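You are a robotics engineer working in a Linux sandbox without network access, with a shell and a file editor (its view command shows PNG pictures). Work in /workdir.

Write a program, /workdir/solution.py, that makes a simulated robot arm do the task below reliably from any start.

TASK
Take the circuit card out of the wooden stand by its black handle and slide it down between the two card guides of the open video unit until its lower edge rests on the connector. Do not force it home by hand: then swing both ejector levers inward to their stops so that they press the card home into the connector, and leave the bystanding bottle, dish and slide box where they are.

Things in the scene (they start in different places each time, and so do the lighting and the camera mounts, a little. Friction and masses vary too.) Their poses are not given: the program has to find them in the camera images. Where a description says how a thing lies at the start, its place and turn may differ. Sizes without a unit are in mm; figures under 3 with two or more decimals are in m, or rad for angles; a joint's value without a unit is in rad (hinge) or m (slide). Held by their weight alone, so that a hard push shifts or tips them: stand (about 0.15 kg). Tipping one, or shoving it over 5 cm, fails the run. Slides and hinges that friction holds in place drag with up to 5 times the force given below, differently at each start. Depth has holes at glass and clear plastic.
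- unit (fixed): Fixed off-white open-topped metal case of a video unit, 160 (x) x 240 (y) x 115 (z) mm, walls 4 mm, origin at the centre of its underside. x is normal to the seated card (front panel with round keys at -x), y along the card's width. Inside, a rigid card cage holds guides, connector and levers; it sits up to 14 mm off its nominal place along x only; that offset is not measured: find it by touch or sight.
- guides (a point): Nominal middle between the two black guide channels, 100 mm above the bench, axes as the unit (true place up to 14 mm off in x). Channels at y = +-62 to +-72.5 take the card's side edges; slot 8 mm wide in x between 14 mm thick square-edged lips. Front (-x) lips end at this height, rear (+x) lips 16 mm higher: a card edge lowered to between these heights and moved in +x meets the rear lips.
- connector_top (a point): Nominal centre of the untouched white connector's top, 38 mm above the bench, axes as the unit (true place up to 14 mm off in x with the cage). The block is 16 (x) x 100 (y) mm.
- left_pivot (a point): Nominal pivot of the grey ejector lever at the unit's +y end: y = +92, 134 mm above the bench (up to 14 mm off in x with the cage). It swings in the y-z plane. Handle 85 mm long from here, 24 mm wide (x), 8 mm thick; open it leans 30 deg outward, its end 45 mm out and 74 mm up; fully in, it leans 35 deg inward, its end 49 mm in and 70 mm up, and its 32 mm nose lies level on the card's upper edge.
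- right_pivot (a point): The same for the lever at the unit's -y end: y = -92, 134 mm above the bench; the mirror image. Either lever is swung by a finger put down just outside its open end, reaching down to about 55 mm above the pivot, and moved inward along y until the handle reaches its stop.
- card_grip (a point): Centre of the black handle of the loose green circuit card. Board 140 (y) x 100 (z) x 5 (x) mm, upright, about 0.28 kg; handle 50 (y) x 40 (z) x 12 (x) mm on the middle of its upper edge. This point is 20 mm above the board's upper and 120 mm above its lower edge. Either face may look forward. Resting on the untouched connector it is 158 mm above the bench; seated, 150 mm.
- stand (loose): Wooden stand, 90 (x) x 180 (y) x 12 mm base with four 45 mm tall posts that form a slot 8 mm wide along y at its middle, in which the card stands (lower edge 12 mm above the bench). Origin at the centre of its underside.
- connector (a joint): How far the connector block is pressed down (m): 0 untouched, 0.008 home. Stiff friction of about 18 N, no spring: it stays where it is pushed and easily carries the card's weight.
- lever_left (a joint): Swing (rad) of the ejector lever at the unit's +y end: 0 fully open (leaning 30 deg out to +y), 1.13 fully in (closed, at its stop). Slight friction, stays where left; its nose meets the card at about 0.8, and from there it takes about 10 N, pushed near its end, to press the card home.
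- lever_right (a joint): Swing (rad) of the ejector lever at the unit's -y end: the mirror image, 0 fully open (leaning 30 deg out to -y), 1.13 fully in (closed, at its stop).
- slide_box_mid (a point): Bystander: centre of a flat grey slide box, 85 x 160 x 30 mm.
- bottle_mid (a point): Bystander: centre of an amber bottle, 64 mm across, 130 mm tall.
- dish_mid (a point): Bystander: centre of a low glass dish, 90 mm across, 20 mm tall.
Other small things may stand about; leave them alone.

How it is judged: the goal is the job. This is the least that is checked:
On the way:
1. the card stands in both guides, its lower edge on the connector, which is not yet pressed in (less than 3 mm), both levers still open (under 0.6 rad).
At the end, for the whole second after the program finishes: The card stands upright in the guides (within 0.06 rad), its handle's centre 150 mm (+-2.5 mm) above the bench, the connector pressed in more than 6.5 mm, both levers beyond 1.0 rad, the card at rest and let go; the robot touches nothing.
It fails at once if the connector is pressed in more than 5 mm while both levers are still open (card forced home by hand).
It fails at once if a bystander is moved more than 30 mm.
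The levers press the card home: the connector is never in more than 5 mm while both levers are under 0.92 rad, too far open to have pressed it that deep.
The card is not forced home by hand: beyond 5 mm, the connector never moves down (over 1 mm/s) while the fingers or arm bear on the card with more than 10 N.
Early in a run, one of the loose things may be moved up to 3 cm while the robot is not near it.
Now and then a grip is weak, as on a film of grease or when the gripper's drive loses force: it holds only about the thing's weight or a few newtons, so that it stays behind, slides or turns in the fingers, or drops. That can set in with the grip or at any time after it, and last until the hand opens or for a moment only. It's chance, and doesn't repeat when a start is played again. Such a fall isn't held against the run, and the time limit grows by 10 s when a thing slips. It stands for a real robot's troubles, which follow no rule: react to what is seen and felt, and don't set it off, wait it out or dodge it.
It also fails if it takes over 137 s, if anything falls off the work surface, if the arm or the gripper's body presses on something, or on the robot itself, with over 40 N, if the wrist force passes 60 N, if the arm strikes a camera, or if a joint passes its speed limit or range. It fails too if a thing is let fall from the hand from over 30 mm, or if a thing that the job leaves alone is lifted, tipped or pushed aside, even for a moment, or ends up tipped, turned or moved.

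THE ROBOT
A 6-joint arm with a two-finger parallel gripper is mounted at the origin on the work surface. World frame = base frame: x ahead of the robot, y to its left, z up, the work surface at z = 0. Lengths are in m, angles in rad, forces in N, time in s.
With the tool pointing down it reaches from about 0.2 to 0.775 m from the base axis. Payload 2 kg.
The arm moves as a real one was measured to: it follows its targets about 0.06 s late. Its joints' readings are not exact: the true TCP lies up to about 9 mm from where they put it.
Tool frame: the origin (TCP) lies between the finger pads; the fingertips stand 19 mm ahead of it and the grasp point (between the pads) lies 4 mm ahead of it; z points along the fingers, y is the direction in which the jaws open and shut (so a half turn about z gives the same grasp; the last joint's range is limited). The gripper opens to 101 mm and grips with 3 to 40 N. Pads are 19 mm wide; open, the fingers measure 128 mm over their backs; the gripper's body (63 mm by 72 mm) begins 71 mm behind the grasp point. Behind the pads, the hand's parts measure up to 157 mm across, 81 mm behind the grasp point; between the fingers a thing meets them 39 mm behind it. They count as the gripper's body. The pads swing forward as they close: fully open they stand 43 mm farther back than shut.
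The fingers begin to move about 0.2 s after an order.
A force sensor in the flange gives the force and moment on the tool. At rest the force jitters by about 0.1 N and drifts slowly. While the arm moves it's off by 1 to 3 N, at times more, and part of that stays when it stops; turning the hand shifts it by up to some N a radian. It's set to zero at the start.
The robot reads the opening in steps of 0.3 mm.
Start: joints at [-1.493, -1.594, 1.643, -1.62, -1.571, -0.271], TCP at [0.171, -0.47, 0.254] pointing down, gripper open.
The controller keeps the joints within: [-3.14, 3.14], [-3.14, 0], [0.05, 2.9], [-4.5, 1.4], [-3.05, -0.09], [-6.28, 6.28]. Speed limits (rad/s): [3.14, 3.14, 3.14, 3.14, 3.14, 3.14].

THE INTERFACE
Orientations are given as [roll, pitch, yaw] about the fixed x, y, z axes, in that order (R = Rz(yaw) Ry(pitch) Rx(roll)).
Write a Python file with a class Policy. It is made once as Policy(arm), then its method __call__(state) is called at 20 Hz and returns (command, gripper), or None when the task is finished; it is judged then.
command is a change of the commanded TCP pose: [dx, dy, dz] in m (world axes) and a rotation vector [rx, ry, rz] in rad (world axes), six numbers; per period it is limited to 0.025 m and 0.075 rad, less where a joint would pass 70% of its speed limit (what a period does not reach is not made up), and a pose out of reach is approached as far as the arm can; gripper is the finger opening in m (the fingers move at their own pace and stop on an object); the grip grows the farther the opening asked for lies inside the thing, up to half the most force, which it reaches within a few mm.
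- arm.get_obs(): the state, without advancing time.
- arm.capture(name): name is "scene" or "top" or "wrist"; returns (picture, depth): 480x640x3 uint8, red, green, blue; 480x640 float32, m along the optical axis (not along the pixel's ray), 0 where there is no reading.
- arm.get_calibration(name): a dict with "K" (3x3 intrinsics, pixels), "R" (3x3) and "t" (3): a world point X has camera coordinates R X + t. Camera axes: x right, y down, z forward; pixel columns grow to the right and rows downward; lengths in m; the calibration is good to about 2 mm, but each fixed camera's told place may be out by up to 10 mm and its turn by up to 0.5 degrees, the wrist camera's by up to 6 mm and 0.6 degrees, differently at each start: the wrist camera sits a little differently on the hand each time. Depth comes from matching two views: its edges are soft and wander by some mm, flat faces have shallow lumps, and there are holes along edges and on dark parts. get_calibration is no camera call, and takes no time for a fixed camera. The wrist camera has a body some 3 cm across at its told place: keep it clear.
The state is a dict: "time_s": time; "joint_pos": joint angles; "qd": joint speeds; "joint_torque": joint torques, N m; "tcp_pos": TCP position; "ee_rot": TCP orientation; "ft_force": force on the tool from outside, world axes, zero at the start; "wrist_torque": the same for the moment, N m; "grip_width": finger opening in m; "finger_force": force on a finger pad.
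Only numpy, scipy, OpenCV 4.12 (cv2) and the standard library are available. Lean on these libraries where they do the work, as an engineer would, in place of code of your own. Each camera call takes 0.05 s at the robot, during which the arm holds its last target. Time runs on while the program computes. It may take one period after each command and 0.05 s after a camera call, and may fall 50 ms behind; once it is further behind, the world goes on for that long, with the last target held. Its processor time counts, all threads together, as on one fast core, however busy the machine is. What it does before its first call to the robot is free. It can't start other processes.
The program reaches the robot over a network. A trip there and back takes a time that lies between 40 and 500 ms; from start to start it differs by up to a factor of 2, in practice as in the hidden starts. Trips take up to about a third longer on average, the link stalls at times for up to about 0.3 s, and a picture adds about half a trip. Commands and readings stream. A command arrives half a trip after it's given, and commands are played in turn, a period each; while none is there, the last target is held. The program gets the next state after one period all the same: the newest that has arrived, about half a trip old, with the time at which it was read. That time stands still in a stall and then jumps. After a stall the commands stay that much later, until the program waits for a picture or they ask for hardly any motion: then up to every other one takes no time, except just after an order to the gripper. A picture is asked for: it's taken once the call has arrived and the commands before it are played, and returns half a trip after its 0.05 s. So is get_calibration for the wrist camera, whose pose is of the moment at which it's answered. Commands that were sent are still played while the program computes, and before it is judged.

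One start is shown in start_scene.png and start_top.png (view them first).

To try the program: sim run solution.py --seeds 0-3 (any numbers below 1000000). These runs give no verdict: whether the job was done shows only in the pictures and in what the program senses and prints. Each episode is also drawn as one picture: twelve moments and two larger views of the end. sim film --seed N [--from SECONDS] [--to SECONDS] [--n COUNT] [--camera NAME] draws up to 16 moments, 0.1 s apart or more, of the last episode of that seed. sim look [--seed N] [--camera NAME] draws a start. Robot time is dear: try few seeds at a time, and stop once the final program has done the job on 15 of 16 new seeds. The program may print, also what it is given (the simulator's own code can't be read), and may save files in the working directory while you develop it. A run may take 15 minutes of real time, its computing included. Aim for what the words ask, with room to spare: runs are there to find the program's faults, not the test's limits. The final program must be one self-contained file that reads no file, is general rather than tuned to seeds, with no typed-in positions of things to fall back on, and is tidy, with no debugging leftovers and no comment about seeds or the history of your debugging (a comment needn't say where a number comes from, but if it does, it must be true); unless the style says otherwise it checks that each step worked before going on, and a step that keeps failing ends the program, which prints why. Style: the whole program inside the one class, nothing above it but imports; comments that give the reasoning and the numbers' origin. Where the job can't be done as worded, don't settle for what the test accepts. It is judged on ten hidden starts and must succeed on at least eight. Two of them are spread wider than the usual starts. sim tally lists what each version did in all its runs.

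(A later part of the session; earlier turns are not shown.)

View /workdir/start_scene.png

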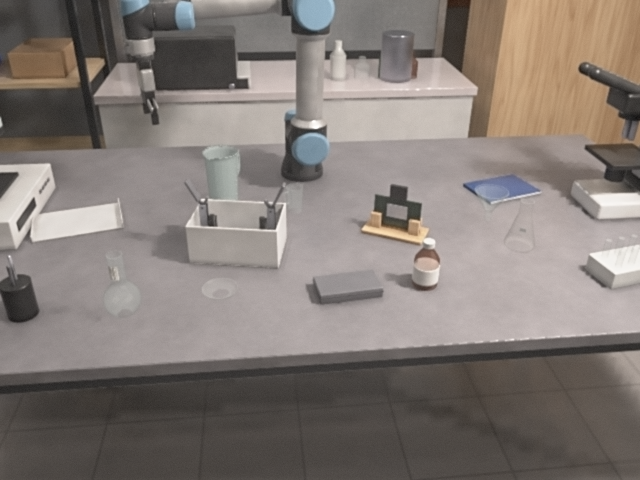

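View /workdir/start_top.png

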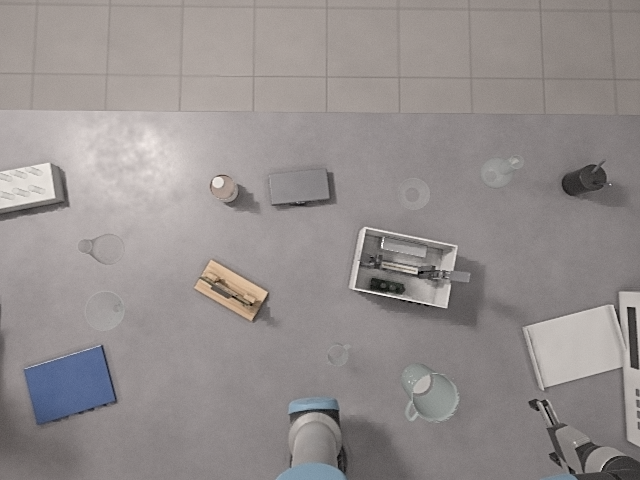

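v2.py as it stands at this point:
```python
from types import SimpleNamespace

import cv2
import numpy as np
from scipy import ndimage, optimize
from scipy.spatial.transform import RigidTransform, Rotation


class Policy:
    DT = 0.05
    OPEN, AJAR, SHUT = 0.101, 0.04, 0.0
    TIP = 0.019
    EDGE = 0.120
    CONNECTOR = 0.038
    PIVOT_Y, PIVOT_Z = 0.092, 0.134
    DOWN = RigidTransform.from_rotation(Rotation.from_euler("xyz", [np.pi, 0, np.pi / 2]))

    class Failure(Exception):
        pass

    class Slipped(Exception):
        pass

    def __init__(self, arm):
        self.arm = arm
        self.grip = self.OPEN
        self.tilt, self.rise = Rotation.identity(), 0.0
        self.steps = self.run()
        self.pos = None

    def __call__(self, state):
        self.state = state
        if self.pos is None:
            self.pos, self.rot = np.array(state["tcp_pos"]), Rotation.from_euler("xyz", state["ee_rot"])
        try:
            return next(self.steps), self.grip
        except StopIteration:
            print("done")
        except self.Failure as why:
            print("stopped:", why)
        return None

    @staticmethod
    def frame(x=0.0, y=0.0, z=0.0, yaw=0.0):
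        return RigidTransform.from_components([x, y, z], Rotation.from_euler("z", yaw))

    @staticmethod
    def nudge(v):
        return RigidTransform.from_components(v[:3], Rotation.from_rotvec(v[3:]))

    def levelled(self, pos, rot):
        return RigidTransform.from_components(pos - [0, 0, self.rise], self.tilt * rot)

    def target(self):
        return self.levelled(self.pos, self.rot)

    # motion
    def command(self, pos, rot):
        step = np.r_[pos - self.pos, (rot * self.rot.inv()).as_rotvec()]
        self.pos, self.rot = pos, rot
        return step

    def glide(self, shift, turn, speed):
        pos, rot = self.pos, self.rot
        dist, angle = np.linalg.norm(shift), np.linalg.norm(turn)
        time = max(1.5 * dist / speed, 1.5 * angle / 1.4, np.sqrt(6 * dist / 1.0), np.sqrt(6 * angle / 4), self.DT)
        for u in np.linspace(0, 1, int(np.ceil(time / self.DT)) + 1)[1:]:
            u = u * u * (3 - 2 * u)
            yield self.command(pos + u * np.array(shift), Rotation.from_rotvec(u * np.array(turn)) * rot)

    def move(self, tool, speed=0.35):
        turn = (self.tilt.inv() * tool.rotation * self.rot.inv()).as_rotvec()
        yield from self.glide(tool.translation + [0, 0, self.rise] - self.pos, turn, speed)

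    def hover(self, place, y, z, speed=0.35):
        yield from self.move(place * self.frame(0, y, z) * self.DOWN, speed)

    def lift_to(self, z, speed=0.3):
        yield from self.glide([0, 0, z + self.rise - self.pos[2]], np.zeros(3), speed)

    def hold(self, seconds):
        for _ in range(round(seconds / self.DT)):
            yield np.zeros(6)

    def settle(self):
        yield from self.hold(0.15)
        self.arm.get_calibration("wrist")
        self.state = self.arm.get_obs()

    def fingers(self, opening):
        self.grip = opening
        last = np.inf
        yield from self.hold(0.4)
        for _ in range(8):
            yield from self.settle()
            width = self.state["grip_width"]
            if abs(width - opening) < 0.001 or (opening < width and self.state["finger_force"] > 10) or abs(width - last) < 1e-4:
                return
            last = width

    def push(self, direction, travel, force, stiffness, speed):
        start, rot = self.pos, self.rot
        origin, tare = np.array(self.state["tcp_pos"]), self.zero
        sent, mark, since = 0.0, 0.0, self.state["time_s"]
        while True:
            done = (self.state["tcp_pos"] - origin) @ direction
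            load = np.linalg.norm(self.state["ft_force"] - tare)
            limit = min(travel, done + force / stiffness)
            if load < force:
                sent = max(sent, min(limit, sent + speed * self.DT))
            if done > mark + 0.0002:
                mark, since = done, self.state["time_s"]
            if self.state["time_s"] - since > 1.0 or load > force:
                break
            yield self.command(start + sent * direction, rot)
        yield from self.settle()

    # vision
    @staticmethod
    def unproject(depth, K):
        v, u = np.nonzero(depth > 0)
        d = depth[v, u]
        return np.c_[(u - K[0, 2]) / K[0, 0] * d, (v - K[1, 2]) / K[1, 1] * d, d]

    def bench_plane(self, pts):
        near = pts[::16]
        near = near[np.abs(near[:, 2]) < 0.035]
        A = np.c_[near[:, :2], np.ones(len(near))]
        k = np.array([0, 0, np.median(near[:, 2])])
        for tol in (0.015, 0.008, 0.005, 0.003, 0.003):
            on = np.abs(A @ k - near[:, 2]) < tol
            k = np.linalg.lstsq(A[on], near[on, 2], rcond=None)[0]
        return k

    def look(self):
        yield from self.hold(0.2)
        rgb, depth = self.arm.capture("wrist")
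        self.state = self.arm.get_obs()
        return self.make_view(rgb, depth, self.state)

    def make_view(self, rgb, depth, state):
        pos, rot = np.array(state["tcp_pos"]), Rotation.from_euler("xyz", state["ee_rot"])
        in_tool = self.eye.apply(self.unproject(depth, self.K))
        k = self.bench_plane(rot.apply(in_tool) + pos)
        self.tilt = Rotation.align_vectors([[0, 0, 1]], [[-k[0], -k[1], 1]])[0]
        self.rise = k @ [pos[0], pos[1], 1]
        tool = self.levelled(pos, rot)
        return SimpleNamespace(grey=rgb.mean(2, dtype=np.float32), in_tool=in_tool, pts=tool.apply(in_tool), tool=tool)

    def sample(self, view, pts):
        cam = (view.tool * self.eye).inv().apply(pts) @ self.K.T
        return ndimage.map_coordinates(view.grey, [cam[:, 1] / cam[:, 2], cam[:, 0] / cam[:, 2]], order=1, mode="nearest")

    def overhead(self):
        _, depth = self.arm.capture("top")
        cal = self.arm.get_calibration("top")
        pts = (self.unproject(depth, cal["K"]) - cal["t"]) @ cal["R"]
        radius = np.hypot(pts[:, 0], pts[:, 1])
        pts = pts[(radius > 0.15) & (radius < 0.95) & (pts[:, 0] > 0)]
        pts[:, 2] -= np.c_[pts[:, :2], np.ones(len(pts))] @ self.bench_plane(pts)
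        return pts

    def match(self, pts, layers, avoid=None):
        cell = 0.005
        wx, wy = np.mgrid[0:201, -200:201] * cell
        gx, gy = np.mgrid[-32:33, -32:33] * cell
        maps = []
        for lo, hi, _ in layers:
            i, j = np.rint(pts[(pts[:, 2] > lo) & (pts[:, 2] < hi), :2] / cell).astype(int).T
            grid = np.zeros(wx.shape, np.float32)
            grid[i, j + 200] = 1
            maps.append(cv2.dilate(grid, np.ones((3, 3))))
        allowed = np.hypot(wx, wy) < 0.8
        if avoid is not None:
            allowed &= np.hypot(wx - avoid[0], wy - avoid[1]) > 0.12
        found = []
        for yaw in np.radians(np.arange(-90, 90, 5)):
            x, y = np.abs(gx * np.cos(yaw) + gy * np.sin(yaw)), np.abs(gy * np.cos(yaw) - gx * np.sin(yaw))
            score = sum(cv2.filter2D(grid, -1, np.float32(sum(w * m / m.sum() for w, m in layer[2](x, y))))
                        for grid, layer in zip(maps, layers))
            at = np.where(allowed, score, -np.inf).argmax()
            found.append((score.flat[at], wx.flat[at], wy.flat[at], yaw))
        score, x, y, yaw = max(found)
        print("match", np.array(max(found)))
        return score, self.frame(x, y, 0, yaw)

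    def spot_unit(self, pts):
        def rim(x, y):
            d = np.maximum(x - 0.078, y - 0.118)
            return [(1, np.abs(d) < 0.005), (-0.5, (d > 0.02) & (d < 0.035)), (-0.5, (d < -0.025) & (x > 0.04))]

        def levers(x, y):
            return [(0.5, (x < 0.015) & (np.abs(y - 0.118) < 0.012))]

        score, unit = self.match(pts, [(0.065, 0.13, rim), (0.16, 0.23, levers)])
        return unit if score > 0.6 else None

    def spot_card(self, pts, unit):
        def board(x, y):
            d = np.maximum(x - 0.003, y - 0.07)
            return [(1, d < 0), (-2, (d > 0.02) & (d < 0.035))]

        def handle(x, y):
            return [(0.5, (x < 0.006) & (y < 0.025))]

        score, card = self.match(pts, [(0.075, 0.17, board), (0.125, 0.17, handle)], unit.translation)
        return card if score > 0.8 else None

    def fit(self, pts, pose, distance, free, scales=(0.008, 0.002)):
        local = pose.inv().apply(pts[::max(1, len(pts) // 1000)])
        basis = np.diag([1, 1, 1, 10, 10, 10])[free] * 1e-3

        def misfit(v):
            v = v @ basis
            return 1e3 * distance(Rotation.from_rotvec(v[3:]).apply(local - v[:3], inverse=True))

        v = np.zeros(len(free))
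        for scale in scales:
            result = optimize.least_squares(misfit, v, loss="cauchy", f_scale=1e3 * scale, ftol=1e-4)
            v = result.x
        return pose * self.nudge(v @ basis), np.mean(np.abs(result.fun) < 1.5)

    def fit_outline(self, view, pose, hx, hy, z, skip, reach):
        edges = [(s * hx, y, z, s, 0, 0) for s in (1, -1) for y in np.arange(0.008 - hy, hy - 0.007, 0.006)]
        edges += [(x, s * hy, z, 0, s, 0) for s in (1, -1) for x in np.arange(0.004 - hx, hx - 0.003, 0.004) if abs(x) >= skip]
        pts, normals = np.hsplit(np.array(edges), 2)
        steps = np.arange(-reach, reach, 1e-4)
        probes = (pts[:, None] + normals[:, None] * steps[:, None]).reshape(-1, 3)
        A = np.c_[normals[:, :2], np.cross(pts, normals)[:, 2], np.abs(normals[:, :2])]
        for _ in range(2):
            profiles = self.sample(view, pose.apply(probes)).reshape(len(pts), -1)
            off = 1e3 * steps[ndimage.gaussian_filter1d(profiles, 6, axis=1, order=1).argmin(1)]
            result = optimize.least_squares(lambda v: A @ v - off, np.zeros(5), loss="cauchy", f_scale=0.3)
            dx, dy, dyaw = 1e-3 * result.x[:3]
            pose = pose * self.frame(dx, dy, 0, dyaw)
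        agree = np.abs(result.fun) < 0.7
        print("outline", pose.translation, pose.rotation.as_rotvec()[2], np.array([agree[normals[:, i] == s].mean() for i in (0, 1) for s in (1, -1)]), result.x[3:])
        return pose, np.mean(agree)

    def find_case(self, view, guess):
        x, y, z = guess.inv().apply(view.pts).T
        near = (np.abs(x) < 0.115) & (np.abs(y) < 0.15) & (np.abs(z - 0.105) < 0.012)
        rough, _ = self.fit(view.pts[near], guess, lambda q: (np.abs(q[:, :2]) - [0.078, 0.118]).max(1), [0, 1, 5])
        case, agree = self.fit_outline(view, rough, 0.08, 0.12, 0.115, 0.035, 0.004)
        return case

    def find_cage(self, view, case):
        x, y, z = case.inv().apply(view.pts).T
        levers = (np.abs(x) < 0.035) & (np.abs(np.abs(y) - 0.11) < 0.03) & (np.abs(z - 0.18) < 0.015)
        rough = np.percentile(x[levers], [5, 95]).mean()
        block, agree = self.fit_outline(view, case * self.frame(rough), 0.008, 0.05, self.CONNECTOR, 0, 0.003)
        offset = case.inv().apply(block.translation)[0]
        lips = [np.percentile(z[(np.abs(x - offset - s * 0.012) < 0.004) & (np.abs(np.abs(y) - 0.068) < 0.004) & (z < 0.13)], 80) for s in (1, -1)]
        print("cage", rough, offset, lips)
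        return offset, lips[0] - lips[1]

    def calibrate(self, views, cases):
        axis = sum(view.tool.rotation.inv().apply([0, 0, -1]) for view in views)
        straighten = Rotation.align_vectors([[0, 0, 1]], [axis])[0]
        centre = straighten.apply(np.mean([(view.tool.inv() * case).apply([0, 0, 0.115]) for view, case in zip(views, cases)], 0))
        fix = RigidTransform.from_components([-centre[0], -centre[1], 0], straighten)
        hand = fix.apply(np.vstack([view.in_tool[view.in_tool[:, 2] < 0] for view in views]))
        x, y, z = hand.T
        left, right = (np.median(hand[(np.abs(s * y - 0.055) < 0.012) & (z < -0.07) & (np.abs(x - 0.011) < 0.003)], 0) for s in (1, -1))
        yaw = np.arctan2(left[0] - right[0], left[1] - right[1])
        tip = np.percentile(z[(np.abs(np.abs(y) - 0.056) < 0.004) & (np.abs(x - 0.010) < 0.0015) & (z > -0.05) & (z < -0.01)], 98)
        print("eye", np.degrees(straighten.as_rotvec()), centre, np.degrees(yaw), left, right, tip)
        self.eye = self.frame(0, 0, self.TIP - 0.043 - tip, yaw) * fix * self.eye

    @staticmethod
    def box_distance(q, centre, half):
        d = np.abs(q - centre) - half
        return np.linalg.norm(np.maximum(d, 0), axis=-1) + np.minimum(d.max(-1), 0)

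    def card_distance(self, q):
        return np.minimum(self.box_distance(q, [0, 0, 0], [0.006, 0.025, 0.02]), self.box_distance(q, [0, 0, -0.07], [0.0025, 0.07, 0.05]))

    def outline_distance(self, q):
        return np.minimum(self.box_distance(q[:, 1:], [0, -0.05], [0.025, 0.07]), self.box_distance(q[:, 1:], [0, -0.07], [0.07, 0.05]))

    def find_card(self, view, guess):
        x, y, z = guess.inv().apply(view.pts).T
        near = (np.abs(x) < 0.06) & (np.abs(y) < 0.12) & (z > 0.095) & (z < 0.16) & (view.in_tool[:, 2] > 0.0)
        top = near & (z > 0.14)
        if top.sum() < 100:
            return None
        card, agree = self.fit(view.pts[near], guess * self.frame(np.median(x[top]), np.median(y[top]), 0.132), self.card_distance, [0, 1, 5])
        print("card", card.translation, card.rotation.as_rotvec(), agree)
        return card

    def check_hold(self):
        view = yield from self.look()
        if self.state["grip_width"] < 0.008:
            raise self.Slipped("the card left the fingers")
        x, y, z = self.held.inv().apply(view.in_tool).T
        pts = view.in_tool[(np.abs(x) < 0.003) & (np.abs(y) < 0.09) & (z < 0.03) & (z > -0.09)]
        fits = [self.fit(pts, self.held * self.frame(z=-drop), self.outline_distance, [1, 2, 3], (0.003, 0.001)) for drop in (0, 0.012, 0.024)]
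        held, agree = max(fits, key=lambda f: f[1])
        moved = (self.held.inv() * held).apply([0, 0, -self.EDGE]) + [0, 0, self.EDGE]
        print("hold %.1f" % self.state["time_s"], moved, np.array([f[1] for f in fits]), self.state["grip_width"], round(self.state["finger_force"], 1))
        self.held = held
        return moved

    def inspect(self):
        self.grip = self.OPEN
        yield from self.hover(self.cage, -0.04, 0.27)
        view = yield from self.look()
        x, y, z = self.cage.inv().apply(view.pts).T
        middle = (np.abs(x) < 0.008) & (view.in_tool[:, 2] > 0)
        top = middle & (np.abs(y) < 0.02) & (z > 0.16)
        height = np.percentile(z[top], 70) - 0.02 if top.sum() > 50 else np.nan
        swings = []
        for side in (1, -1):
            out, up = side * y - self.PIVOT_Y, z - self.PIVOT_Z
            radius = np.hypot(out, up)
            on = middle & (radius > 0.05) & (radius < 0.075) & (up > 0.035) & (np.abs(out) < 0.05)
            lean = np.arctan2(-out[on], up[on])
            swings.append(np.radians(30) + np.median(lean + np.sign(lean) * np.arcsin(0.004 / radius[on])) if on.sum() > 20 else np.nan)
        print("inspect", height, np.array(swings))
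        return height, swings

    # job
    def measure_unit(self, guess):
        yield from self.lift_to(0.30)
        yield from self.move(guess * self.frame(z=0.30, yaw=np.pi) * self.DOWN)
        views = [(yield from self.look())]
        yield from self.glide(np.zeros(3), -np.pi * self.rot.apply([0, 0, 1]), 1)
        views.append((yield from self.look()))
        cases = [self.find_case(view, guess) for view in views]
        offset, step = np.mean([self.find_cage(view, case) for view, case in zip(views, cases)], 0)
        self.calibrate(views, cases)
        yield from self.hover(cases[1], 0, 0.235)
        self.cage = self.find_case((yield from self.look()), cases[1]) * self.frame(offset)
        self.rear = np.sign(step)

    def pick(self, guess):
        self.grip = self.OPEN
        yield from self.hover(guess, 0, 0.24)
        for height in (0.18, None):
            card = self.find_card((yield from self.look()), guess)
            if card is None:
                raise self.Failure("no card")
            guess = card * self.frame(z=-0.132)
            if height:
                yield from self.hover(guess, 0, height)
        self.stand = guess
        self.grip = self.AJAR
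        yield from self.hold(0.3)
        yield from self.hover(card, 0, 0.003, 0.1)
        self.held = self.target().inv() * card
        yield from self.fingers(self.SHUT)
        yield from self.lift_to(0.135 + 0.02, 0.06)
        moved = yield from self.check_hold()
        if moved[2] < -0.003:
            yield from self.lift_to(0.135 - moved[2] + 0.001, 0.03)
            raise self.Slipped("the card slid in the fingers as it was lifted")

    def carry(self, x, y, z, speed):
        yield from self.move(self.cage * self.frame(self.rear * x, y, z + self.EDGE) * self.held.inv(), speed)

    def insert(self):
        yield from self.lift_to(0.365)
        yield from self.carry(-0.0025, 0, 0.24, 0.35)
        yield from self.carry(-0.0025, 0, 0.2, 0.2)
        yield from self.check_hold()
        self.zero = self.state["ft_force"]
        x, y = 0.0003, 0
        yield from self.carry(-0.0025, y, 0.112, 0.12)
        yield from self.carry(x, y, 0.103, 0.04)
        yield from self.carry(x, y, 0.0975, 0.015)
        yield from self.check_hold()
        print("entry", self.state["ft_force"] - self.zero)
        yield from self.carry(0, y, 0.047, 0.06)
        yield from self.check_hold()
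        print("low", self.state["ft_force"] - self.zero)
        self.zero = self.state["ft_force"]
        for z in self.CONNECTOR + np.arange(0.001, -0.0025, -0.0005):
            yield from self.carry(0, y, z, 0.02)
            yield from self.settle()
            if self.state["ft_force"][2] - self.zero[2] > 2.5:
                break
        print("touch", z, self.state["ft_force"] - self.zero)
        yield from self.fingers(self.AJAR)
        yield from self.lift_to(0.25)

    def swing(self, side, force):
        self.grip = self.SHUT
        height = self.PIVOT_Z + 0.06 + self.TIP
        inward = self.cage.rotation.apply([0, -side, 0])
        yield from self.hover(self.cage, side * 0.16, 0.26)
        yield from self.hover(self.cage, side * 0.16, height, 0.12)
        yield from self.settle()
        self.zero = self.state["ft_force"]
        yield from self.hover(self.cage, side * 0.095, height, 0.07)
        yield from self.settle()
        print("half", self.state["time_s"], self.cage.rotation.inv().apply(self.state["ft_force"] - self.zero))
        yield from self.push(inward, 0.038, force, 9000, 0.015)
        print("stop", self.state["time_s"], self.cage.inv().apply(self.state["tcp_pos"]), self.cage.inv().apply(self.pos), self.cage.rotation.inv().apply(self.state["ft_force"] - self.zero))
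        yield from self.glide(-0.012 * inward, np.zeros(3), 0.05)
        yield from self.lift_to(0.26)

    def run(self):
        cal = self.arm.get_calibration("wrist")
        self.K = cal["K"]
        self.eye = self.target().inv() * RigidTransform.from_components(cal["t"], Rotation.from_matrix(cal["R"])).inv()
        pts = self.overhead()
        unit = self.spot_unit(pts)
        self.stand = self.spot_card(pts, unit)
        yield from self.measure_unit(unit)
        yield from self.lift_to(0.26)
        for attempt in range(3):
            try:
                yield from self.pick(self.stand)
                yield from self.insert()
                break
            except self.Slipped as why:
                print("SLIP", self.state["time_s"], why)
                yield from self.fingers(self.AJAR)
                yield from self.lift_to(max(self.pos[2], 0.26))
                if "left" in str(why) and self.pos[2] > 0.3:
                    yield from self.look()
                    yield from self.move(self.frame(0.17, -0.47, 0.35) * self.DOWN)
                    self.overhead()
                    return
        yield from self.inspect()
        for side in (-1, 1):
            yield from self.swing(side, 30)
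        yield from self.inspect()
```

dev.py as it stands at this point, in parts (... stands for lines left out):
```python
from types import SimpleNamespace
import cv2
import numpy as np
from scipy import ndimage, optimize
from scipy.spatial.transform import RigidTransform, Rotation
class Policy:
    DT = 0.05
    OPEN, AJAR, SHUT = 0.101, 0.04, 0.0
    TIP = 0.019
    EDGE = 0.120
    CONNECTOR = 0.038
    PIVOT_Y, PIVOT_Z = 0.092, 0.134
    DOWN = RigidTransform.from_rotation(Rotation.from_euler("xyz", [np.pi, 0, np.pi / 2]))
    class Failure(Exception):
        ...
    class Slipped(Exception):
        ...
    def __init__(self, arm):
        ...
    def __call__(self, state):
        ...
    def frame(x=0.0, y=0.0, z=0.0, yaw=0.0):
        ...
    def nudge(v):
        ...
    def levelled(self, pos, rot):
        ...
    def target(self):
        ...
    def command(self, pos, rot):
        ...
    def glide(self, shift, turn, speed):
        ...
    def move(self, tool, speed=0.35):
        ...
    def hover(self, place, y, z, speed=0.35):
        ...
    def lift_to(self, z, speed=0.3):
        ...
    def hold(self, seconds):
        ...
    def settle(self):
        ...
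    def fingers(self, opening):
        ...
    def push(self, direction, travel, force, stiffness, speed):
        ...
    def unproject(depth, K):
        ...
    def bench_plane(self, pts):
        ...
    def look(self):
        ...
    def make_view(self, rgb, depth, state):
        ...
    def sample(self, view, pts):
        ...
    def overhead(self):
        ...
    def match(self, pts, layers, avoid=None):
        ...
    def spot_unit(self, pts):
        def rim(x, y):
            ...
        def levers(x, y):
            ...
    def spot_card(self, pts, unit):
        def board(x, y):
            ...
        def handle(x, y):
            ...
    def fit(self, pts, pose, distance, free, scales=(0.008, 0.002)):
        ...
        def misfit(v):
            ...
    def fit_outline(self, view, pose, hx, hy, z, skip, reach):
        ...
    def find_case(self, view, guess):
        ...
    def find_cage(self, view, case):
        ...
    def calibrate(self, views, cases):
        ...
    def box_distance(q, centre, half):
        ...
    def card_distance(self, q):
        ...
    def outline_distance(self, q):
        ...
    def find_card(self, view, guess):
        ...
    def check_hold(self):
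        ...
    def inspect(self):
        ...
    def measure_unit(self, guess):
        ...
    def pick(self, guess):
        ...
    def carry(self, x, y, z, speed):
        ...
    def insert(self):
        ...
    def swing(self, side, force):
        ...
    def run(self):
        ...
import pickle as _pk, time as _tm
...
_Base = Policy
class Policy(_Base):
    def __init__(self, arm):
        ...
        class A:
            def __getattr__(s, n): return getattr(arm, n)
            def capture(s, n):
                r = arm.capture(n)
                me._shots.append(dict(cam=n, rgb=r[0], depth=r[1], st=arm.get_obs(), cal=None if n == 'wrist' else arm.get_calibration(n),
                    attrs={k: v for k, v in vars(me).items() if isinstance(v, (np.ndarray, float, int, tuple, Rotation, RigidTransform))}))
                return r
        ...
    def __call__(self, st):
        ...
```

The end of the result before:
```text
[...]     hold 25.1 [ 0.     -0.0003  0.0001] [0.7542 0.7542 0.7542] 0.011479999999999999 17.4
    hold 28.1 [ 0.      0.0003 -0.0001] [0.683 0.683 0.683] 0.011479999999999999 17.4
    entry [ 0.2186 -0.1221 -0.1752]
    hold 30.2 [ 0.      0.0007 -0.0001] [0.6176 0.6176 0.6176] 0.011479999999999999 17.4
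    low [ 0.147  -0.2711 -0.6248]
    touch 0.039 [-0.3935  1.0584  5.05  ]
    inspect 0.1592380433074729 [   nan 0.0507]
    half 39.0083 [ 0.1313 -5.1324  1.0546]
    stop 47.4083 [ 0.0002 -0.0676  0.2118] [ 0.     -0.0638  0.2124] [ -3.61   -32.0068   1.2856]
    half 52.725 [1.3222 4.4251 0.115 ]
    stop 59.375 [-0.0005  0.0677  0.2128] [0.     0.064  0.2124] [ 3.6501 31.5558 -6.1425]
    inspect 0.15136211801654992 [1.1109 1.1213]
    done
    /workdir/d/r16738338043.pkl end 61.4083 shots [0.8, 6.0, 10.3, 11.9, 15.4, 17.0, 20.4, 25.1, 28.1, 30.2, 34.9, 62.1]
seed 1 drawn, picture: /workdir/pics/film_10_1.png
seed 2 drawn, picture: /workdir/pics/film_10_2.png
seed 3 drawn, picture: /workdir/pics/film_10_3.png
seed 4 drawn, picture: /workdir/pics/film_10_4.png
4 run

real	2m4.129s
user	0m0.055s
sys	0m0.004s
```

```bash
cd /workdir; python3 - <<'E'
s=open('v2.py').read()
s=s.replace("self.tilt, self.rise = Rotation.identity(), 0.0\n","self.tilt, self.rise = Rotation.identity(), 0.0\n        self.depth_scale = 1.0\n")
s=s.replace("self.eye.apply(self.unproject(depth, self.K))","self.eye.apply(self.depth_scale * self.unproject(depth, self.K))")
s=s.replace("SimpleNamespace(grey=","SimpleNamespace(raw=(rgb, depth, state), grey=")
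s=s.replace("return pose, np.mean(agree)\n","return pose, np.mean(agree), 1e-3 * result.x[4]\n")
s=s.replace("""case, agree = self.fit_outline(view, rough, 0.08, 0.12, 0.115, 0.035, 0.004)
        return case""","""case, agree, excess = self.fit_outline(view, rough, 0.08, 0.12, 0.115, 0.035, 0.004)
        return case, excess / 0.12""")
s=s.replace("block, agree = ","block, agree, _ = ")
s=s.replace("""        cases = [self.find_case(view, guess) for view in views]
""","""        excess = np.mean([self.find_case(view, guess)[1] for view in views])
        self.depth_scale = 1 - excess * (1 - 0.115 / (views[0].tool * self.eye).translation[2])
        print("scale", self.depth_scale)
        views = [self.make_view(*view.raw) for view in views]
        cases = [self.find_case(view, guess)[0] for view in views]
""")
s=s.replace("cases[1]) * self.frame(offset)","cases[1])[0] * self.frame(offset)")
s=s.replace('        print("outline"','        0 and print("outline"')
open('v2.py','w').write(s)
w=open('wrap.txt').read()
w=w.replace("{k: v for k, v in vars(me)","{k: (v.as_matrix() if hasattr(v, 'as_matrix') else v) for k, v in vars(me)")
open('wrap.txt','w').write(w)
E
rm d/r167*; cat v2.py wrap.txt > dev.py; time sim run dev.py --seeds 5-12 > o.txt; grep -v -e '^    card' -e half -e cage -e printed o.txt
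```

```text
seed 5: ran (61.92 s, 1.4 s of it while the program computed)
  peaks (forces smoothed over 0.04 s; joint_speed as a share of its limit): {'wrist_N': 30.22, 'joint_speed': 0.44}
    match [ 1.247   0.42   -0.3    -0.1745]
    match [ 1.5     0.455   0.18   -0.1745]
    scale 1.0022673799837931
    eye [0.0709 0.0298 0.    ] [0.0035 0.0022 0.1823] -0.2536962644430385 [ 0.0099  0.0542 -0.0798] [ 0.0104 -0.0541 -0.0799] -0.025795777087562106
    hold 18.4 [-0.     -0.0008 -0.0001] [0.7389 0.7389 0.7389] 0.011479999999999999 17.3
    hold 23.0 [-0.     -0.0002  0.    ] [0.7352 0.7352 0.7352] 0.011479999999999999 17.5
    hold 26.0 [ 0.      0.0006 -0.0001] [0.6531 0.6531 0.6531] 0.011479999999999999 17.5
    entry [-0.2423 -0.3452  0.4702]
    hold 28.2 [ 0.     -0.0002  0.0001] [0.6003 0.6003 0.6003] 0.011479999999999999 17.5
    low [-0.3735 -0.6008  0.0824]
    touch 0.0385 [-0.2757  1.2101  2.7089]
    inspect 0.15811071147656935 [   nan 0.1078]
    stop 45.5 [-0.0004 -0.0658  0.2148] [ 0.     -0.0622  0.2141] [  1.2716 -29.2103  -7.0054]
    stop 57.725 [0.     0.0663 0.2134] [0.     0.0625 0.2141] [-2.2291 30.1064  4.1445]
    inspect 0.1505131958689401 [1.1269 1.1124]
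    done
    /workdir/d/r16897527119.pkl end 59.7667 shots [1.0, 4.2, 8.5, 10.2, 13.6, 15.1, 18.4, 23.0, 26.0, 28.2, 33.2, 60.4]
seed 6: ran (18.86 s, 0.72 s of it while the program computed)
  peaks (forces smoothed over 0.04 s; joint_speed as a share of its limit): {'wrist_N': 4.77, 'joint_speed': 0.44}
    match [ 1.0783  0.445   0.285  -0.0873]
    match [ 1.3214  0.14   -0.59   -0.6109]
    scale 1.0048655119515197
    eye [-0.2258  0.2283  0.    ] [0.0001 0.0024 0.1748] 0.07609894640819834 [ 0.0102  0.0542 -0.0866] [ 0.0101 -0.0543 -0.0868] -0.03202565439980361
    stopped: no card
    /workdir/d/r16810852509.pkl end 16.6083 shots [0.8, 6.1, 10.3, 12.1, 17.4]
seed 7: ran (60.88 s, 1.13 s of it while the program computed)
  peaks (forces smoothed over 0.04 s; joint_speed as a share of its limit): {'wrist_N': 32.29, 'joint_speed': 0.44}
    match [ 1.2074  0.425  -0.095  -0.1745]
    match [1.5    0.56   0.145  0.0873]
    scale 1.003381818393302
    eye [0.0372 0.3842 0.    ] [-0.0003 -0.0009  0.178 ] 0.3133872421823304 [ 0.0105  0.0545 -0.0839] [ 0.0099 -0.0543 -0.0841] -0.029876131100550558
    hold 18.2 [-0.     -0.0012 -0.0003] [0.7686 0.7686 0.7686] 0.011479999999999999 17.7
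    hold 22.0 [ 0.      0.0003 -0.    ] [0.7599 0.7599 0.7599] 0.011479999999999999 17.7
    hold 25.0 [-0.  0. -0.] [0.6859 0.6859 0.6859] 0.011479999999999999 17.7
    entry [-0.405  -0.6579  0.5178]
    hold 27.3 [0.     0.0003 0.    ] [0.6159 0.6159 0.6159] 0.011479999999999999 17.7
    low [ 0.3743 -0.7021 -0.078 ]
    touch 0.038 [-0.1293  1.4576  4.5321]
    inspect 0.15800264740093922 [   nan 0.0777]
    stop 44.7083 [-0.0001 -0.0657  0.2146] [ 0.     -0.062   0.2142] [ -0.3454 -31.5751  -7.3061]
    stop 56.6917 [-0.0002  0.0659  0.214 ] [0.     0.0623 0.2142] [ 0.9989 30.9095  0.2241]
    inspect 0.15005626367867694 [1.1313 1.1217]
    done
    /workdir/d/r16892007071.pkl end 58.6917 shots [0.9, 4.7, 9.0, 10.6, 13.3, 14.8, 18.2, 22.0, 25.0, 27.3, 33.1, 59.3]
seed 8: ran (67.61 s, 1.01 s of it while the program computed)
  peaks (forces smoothed over 0.04 s; joint_speed as a share of its limit): {'wrist_N': 31.73, 'joint_speed': 0.44}
    match [1.238  0.38   0.335  0.1745]
    match [ 1.5     0.505  -0.17    0.2618]
    scale 0.9999021680575817
    eye [0.3189 0.1401 0.    ] [-0.0016 -0.0012  0.1775] -0.27105298959758756 [ 0.0099  0.0545 -0.0841] [ 0.0104 -0.0545 -0.084 ] -0.029652983591497328
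    hold 21.4 [-0.     -0.0015 -0.0002] [0.7832 0.7832 0.7832] 0.011479999999999999 17.4
    hold 26.4 [-0.     -0.0007  0.0001] [0.7737 0.7737 0.7737] 0.011479999999999999 17.4
    hold 29.4 [ 0.      0.0008 -0.0001] [0.6955 0.6955 0.6955] 0.011479999999999999 17.4
    entry [0.4178 0.0869 0.1739]
    hold 31.7 [ 0.      0.0004 -0.    ] [0.6218 0.6218 0.6218] 0.011479999999999999 17.4
    low [0.0706 0.2312 0.0544]
    touch 0.038 [-0.5046  0.2741  2.9432]
    inspect 0.15823033496847327 [   nan 0.0721]
    stop 50.6333 [ 0.0001 -0.0658  0.2143] [-0.     -0.0622  0.2147] [ -1.9157 -30.6833   0.4367]
    stop 63.3167 [-0.0004  0.066   0.2149] [-0.      0.0624  0.2147] [ 3.037  31.1729 -7.4088]
    inspect 0.150389769047304 [1.1324 1.1089]
    done
    /workdir/d/r16909376061.pkl end 65.325 shots [1.1, 6.7, 11.0, 12.9, 16.3, 17.9, 21.4, 26.4, 29.4, 31.7, 37.7, 66.0]
seed 9: ran (67.11 s, 1.05 s of it while the program computed)
  peaks (forces smoothed over 0.04 s; joint_speed as a share of its limit): {'wrist_N': 32.51, 'joint_speed': 0.44}
    match [ 1.1399  0.45   -0.205   0.1745]
    match [ 1.448   0.615   0.12   -0.1745]
    scale 0.9991106646889261
    eye [ 0.085  -0.3149  0.    ] [0.0004 0.0032 0.1777] -0.0024023726052747755 [ 0.0101  0.0545 -0.084 ] [ 0.0101 -0.0546 -0.084 ] -0.02999229001118782
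    hold 17.5 [ 0.     -0.0022 -0.02  ] [0.7789 0.7789 0.7789] 0.011193 17.4
    SLIP 17.675 the card slid in the fingers as it was lifted
    hold 25.1 [-0.     -0.0014 -0.0004] [0.752 0.752 0.752] 0.011479999999999999 17.4
    hold 29.3 [-0.     -0.0003  0.    ] [0.7717 0.7717 0.7717] 0.011479999999999999 17.6
    hold 32.3 [-0.      0.0003 -0.0001] [0.6765 0.6765 0.6765] 0.011479999999999999 17.6
    entry [-0.2818  0.2754 -0.0722]
    hold 34.4 [0.     0.0004 0.    ] [0.6062 0.6062 0.6062] 0.011479999999999999 17.6
    low [-0.2742 -0.472   0.4638]
    touch 0.038 [-0.0237  1.8511  4.3379]
    inspect 0.15821238876232618 [   nan 0.1129]
    stop 51.425 [-0.0004 -0.0653  0.2155] [ 0.     -0.0616  0.2145] [  1.7714 -31.1229  -6.8712]
    stop 62.9167 [0.0001 0.0655 0.2139] [0.     0.062  0.2145] [-2.97   31.4315  8.9359]
    inspect 0.15041219859805227 [1.1283 1.1236]
    done
    /workdir/d/r16967321424.pkl end 64.9583 shots [0.8, 4.1, 8.2, 9.9, 12.7, 14.1, 17.5, 20.5, 21.9, 25.1, 29.3, 32.3, 34.4, 40.0, 65.6]
seed 10: ran (69.25 s, 1.02 s of it while the program computed)
  peaks (forces smoothed over 0.04 s; joint_speed as a share of its limit): {'wrist_N': 29.67, 'joint_speed': 0.44}
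    match [ 0.8821  0.48    0.155  -0.2618]
    match [ 1.2702  0.435  -0.31   -0.2618]
    scale 0.9965130361604924
    eye [-0.3313  0.0512  0.    ] [-0.004  -0.0032  0.1816] 0.060596312035209376 [ 0.0102  0.0542 -0.0805] [ 0.0101 -0.0541 -0.0804] -0.02613050904224359
    hold 20.8 [-0.     -0.0019 -0.0003] [0.7732 0.7732 0.7732] 0.011479999999999999 17.4
    hold 25.4 [-0.      0.0004 -0.    ] [0.7721 0.7721 0.7721] 0.011479999999999999 17.5
    hold 28.7 [-0.      0.      0.0001] [0.6881 0.6881 0.6881] 0.011479999999999999 17.6
    entry [0.348  0.1817 0.7866]
    hold 31.0 [-0.     -0.0001  0.    ] [0.6364 0.6364 0.6364] 0.011479999999999999 17.6
    low [-0.5206  0.132   0.8987]
    touch 0.038 [0.0718 0.4794 5.1   ]
    inspect 0.15797854708675851 [   nan 0.0424]
    stop 50.9583 [ 0.0001 -0.066   0.214 ] [-0.     -0.0625  0.2142] [ -2.2134 -29.7114   0.9031]
    stop 64.975 [-0.0003  0.0662  0.2146] [0.     0.0628 0.2142] [ 3.7198 29.3665 -5.3352]
    inspect 0.1504922450692346 [1.1306 1.1135]
    done
    /workdir/d/r17038866594.pkl end 66.95 shots [0.9, 6.0, 10.3, 12.2, 15.4, 17.2, 20.8, 25.4, 28.7, 31.0, 37.3, 67.7]
seed 11: ran (67.44 s, 0.92 s of it while the program computed)
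  peaks (forces smoothed over 0.04 s; joint_speed as a share of its limit): {'wrist_N': 29.72, 'joint_speed': 0.44}
    match [ 0.909   0.515   0.13   -0.2618]
    match [ 1.5     0.56   -0.2    -0.5236]
    scale 1.005037369811207
    eye [0.463  0.1481 0.    ] [-0.0052  0.0027  0.1801] 0.018141658766897634 [ 0.0102  0.0545 -0.0815] [ 0.0102 -0.0543 -0.0813] -0.026727290470784797
    hold 20.0 [-0.     -0.0016 -0.0004] [0.7466 0.7466 0.7466] 0.011479999999999999 17.4
    hold 24.1 [-0.     -0.0001  0.0001] [0.7544 0.7544 0.7544] 0.011479999999999999 17.4
    hold 27.3 [ 0.      0.0007 -0.    ] [0.6572 0.6572 0.6572] 0.011479999999999999 17.4
    entry [0.1205 0.0729 0.0447]
    hold 29.6 [-0.     -0.     -0.0001] [0.5893 0.5893 0.5893] 0.011479999999999999 17.4
    low [-0.1747 -0.1724  0.7838]
    touch 0.038 [0.6282 1.6284 3.712 ]
    inspect 0.15796143793083003 [   nan 0.1044]
    stop 49.3583 [ 0.0001 -0.0655  0.2147] [ 0.     -0.0619  0.215 ] [ -2.3435 -30.3389   0.7259]
    stop 63.1167 [-0.0004  0.066   0.2152] [0.     0.0625 0.215 ] [ 3.4008 29.3062 -5.4418]
    inspect 0.1501914729757422 [1.1267 1.1259]
    done
    /workdir/d/r17041907168.pkl end 65.1167 shots [1.0, 5.9, 10.3, 12.1, 14.8, 16.5, 20.0, 24.1, 27.3, 29.6, 35.6, 65.8]
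seed 12: ran (57.49 s, 0.84 s of it while the program computed)
  peaks (forces smoothed over 0.04 s; joint_speed as a share of its limit): {'wrist_N': 26.33, 'joint_speed': 0.44}
    match [ 1.1097  0.51   -0.24   -0.1745]
    match [ 1.5     0.415   0.15   -0.2618]
    scale 1.0021415834277672
    eye [-0.2665  0.1133  0.    ] [0.0022 0.0001 0.1755] -0.23152115261905581 [ 0.0099  0.0546 -0.0857] [ 0.0103 -0.0546 -0.0859] -0.03129471127658544
    hold 16.9 [-0.     -0.0014 -0.0001] [0.7525 0.7525 0.7525] 0.011479999999999999 17.4
    hold 21.0 [ 0.     -0.0003 -0.    ] [0.7557 0.7557 0.7557] 0.011479999999999999 17.4
    hold 23.7 [-0.      0.0007 -0.0001] [0.6645 0.6645 0.6645] 0.011479999999999999 17.4
    entry [ 0.0979 -0.7169  0.2633]
    hold 25.8 [ 0.     -0.0003  0.    ] [0.5918 0.5918 0.5918] 0.011479999999999999 17.4
    low [-0.1887 -0.0117 -0.1129]
    touch 0.0385 [0.0705 0.8462 3.6973]
    inspect 0.15810218567295414 [   nan 0.0535]
    stop 41.8583 [-0.0003 -0.0654  0.2157] [-0.     -0.0619  0.2154] [  1.5168 -25.4723  -6.2432]
    stop 53.5167 [-0.0001  0.0659  0.2149] [0.     0.0622 0.2154] [-1.2924 26.3388  1.222 ]
    inspect 0.15041264700902046 [1.1219 1.1122]
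    done
    /workdir/d/r17036008270.pkl end 55.4917 shots [0.5, 4.1, 8.1, 9.7, 12.5, 13.8, 16.9, 21.0, 23.7, 25.8, 30.5, 56.0]
seed 5 drawn, picture: /workdir/pics/film_18_5.png
seed 6 drawn, picture: /workdir/pics/film_18_6.png
seed 7 drawn, picture: /workdir/pics/film_18_7.png
seed 8 drawn, picture: /workdir/pics/film_18_8.png
seed 9 drawn, picture: /workdir/pics/film_18_9.png
seed 10 drawn, picture: /workdir/pics/film_18_10.png
seed 11 drawn, picture: /workdir/pics/film_18_11.png
seed 12 drawn, picture: /workdir/pics/film_18_12.png
8 run

real	4m38.920s
user	0m0.045s
sys	0m0.025s
```

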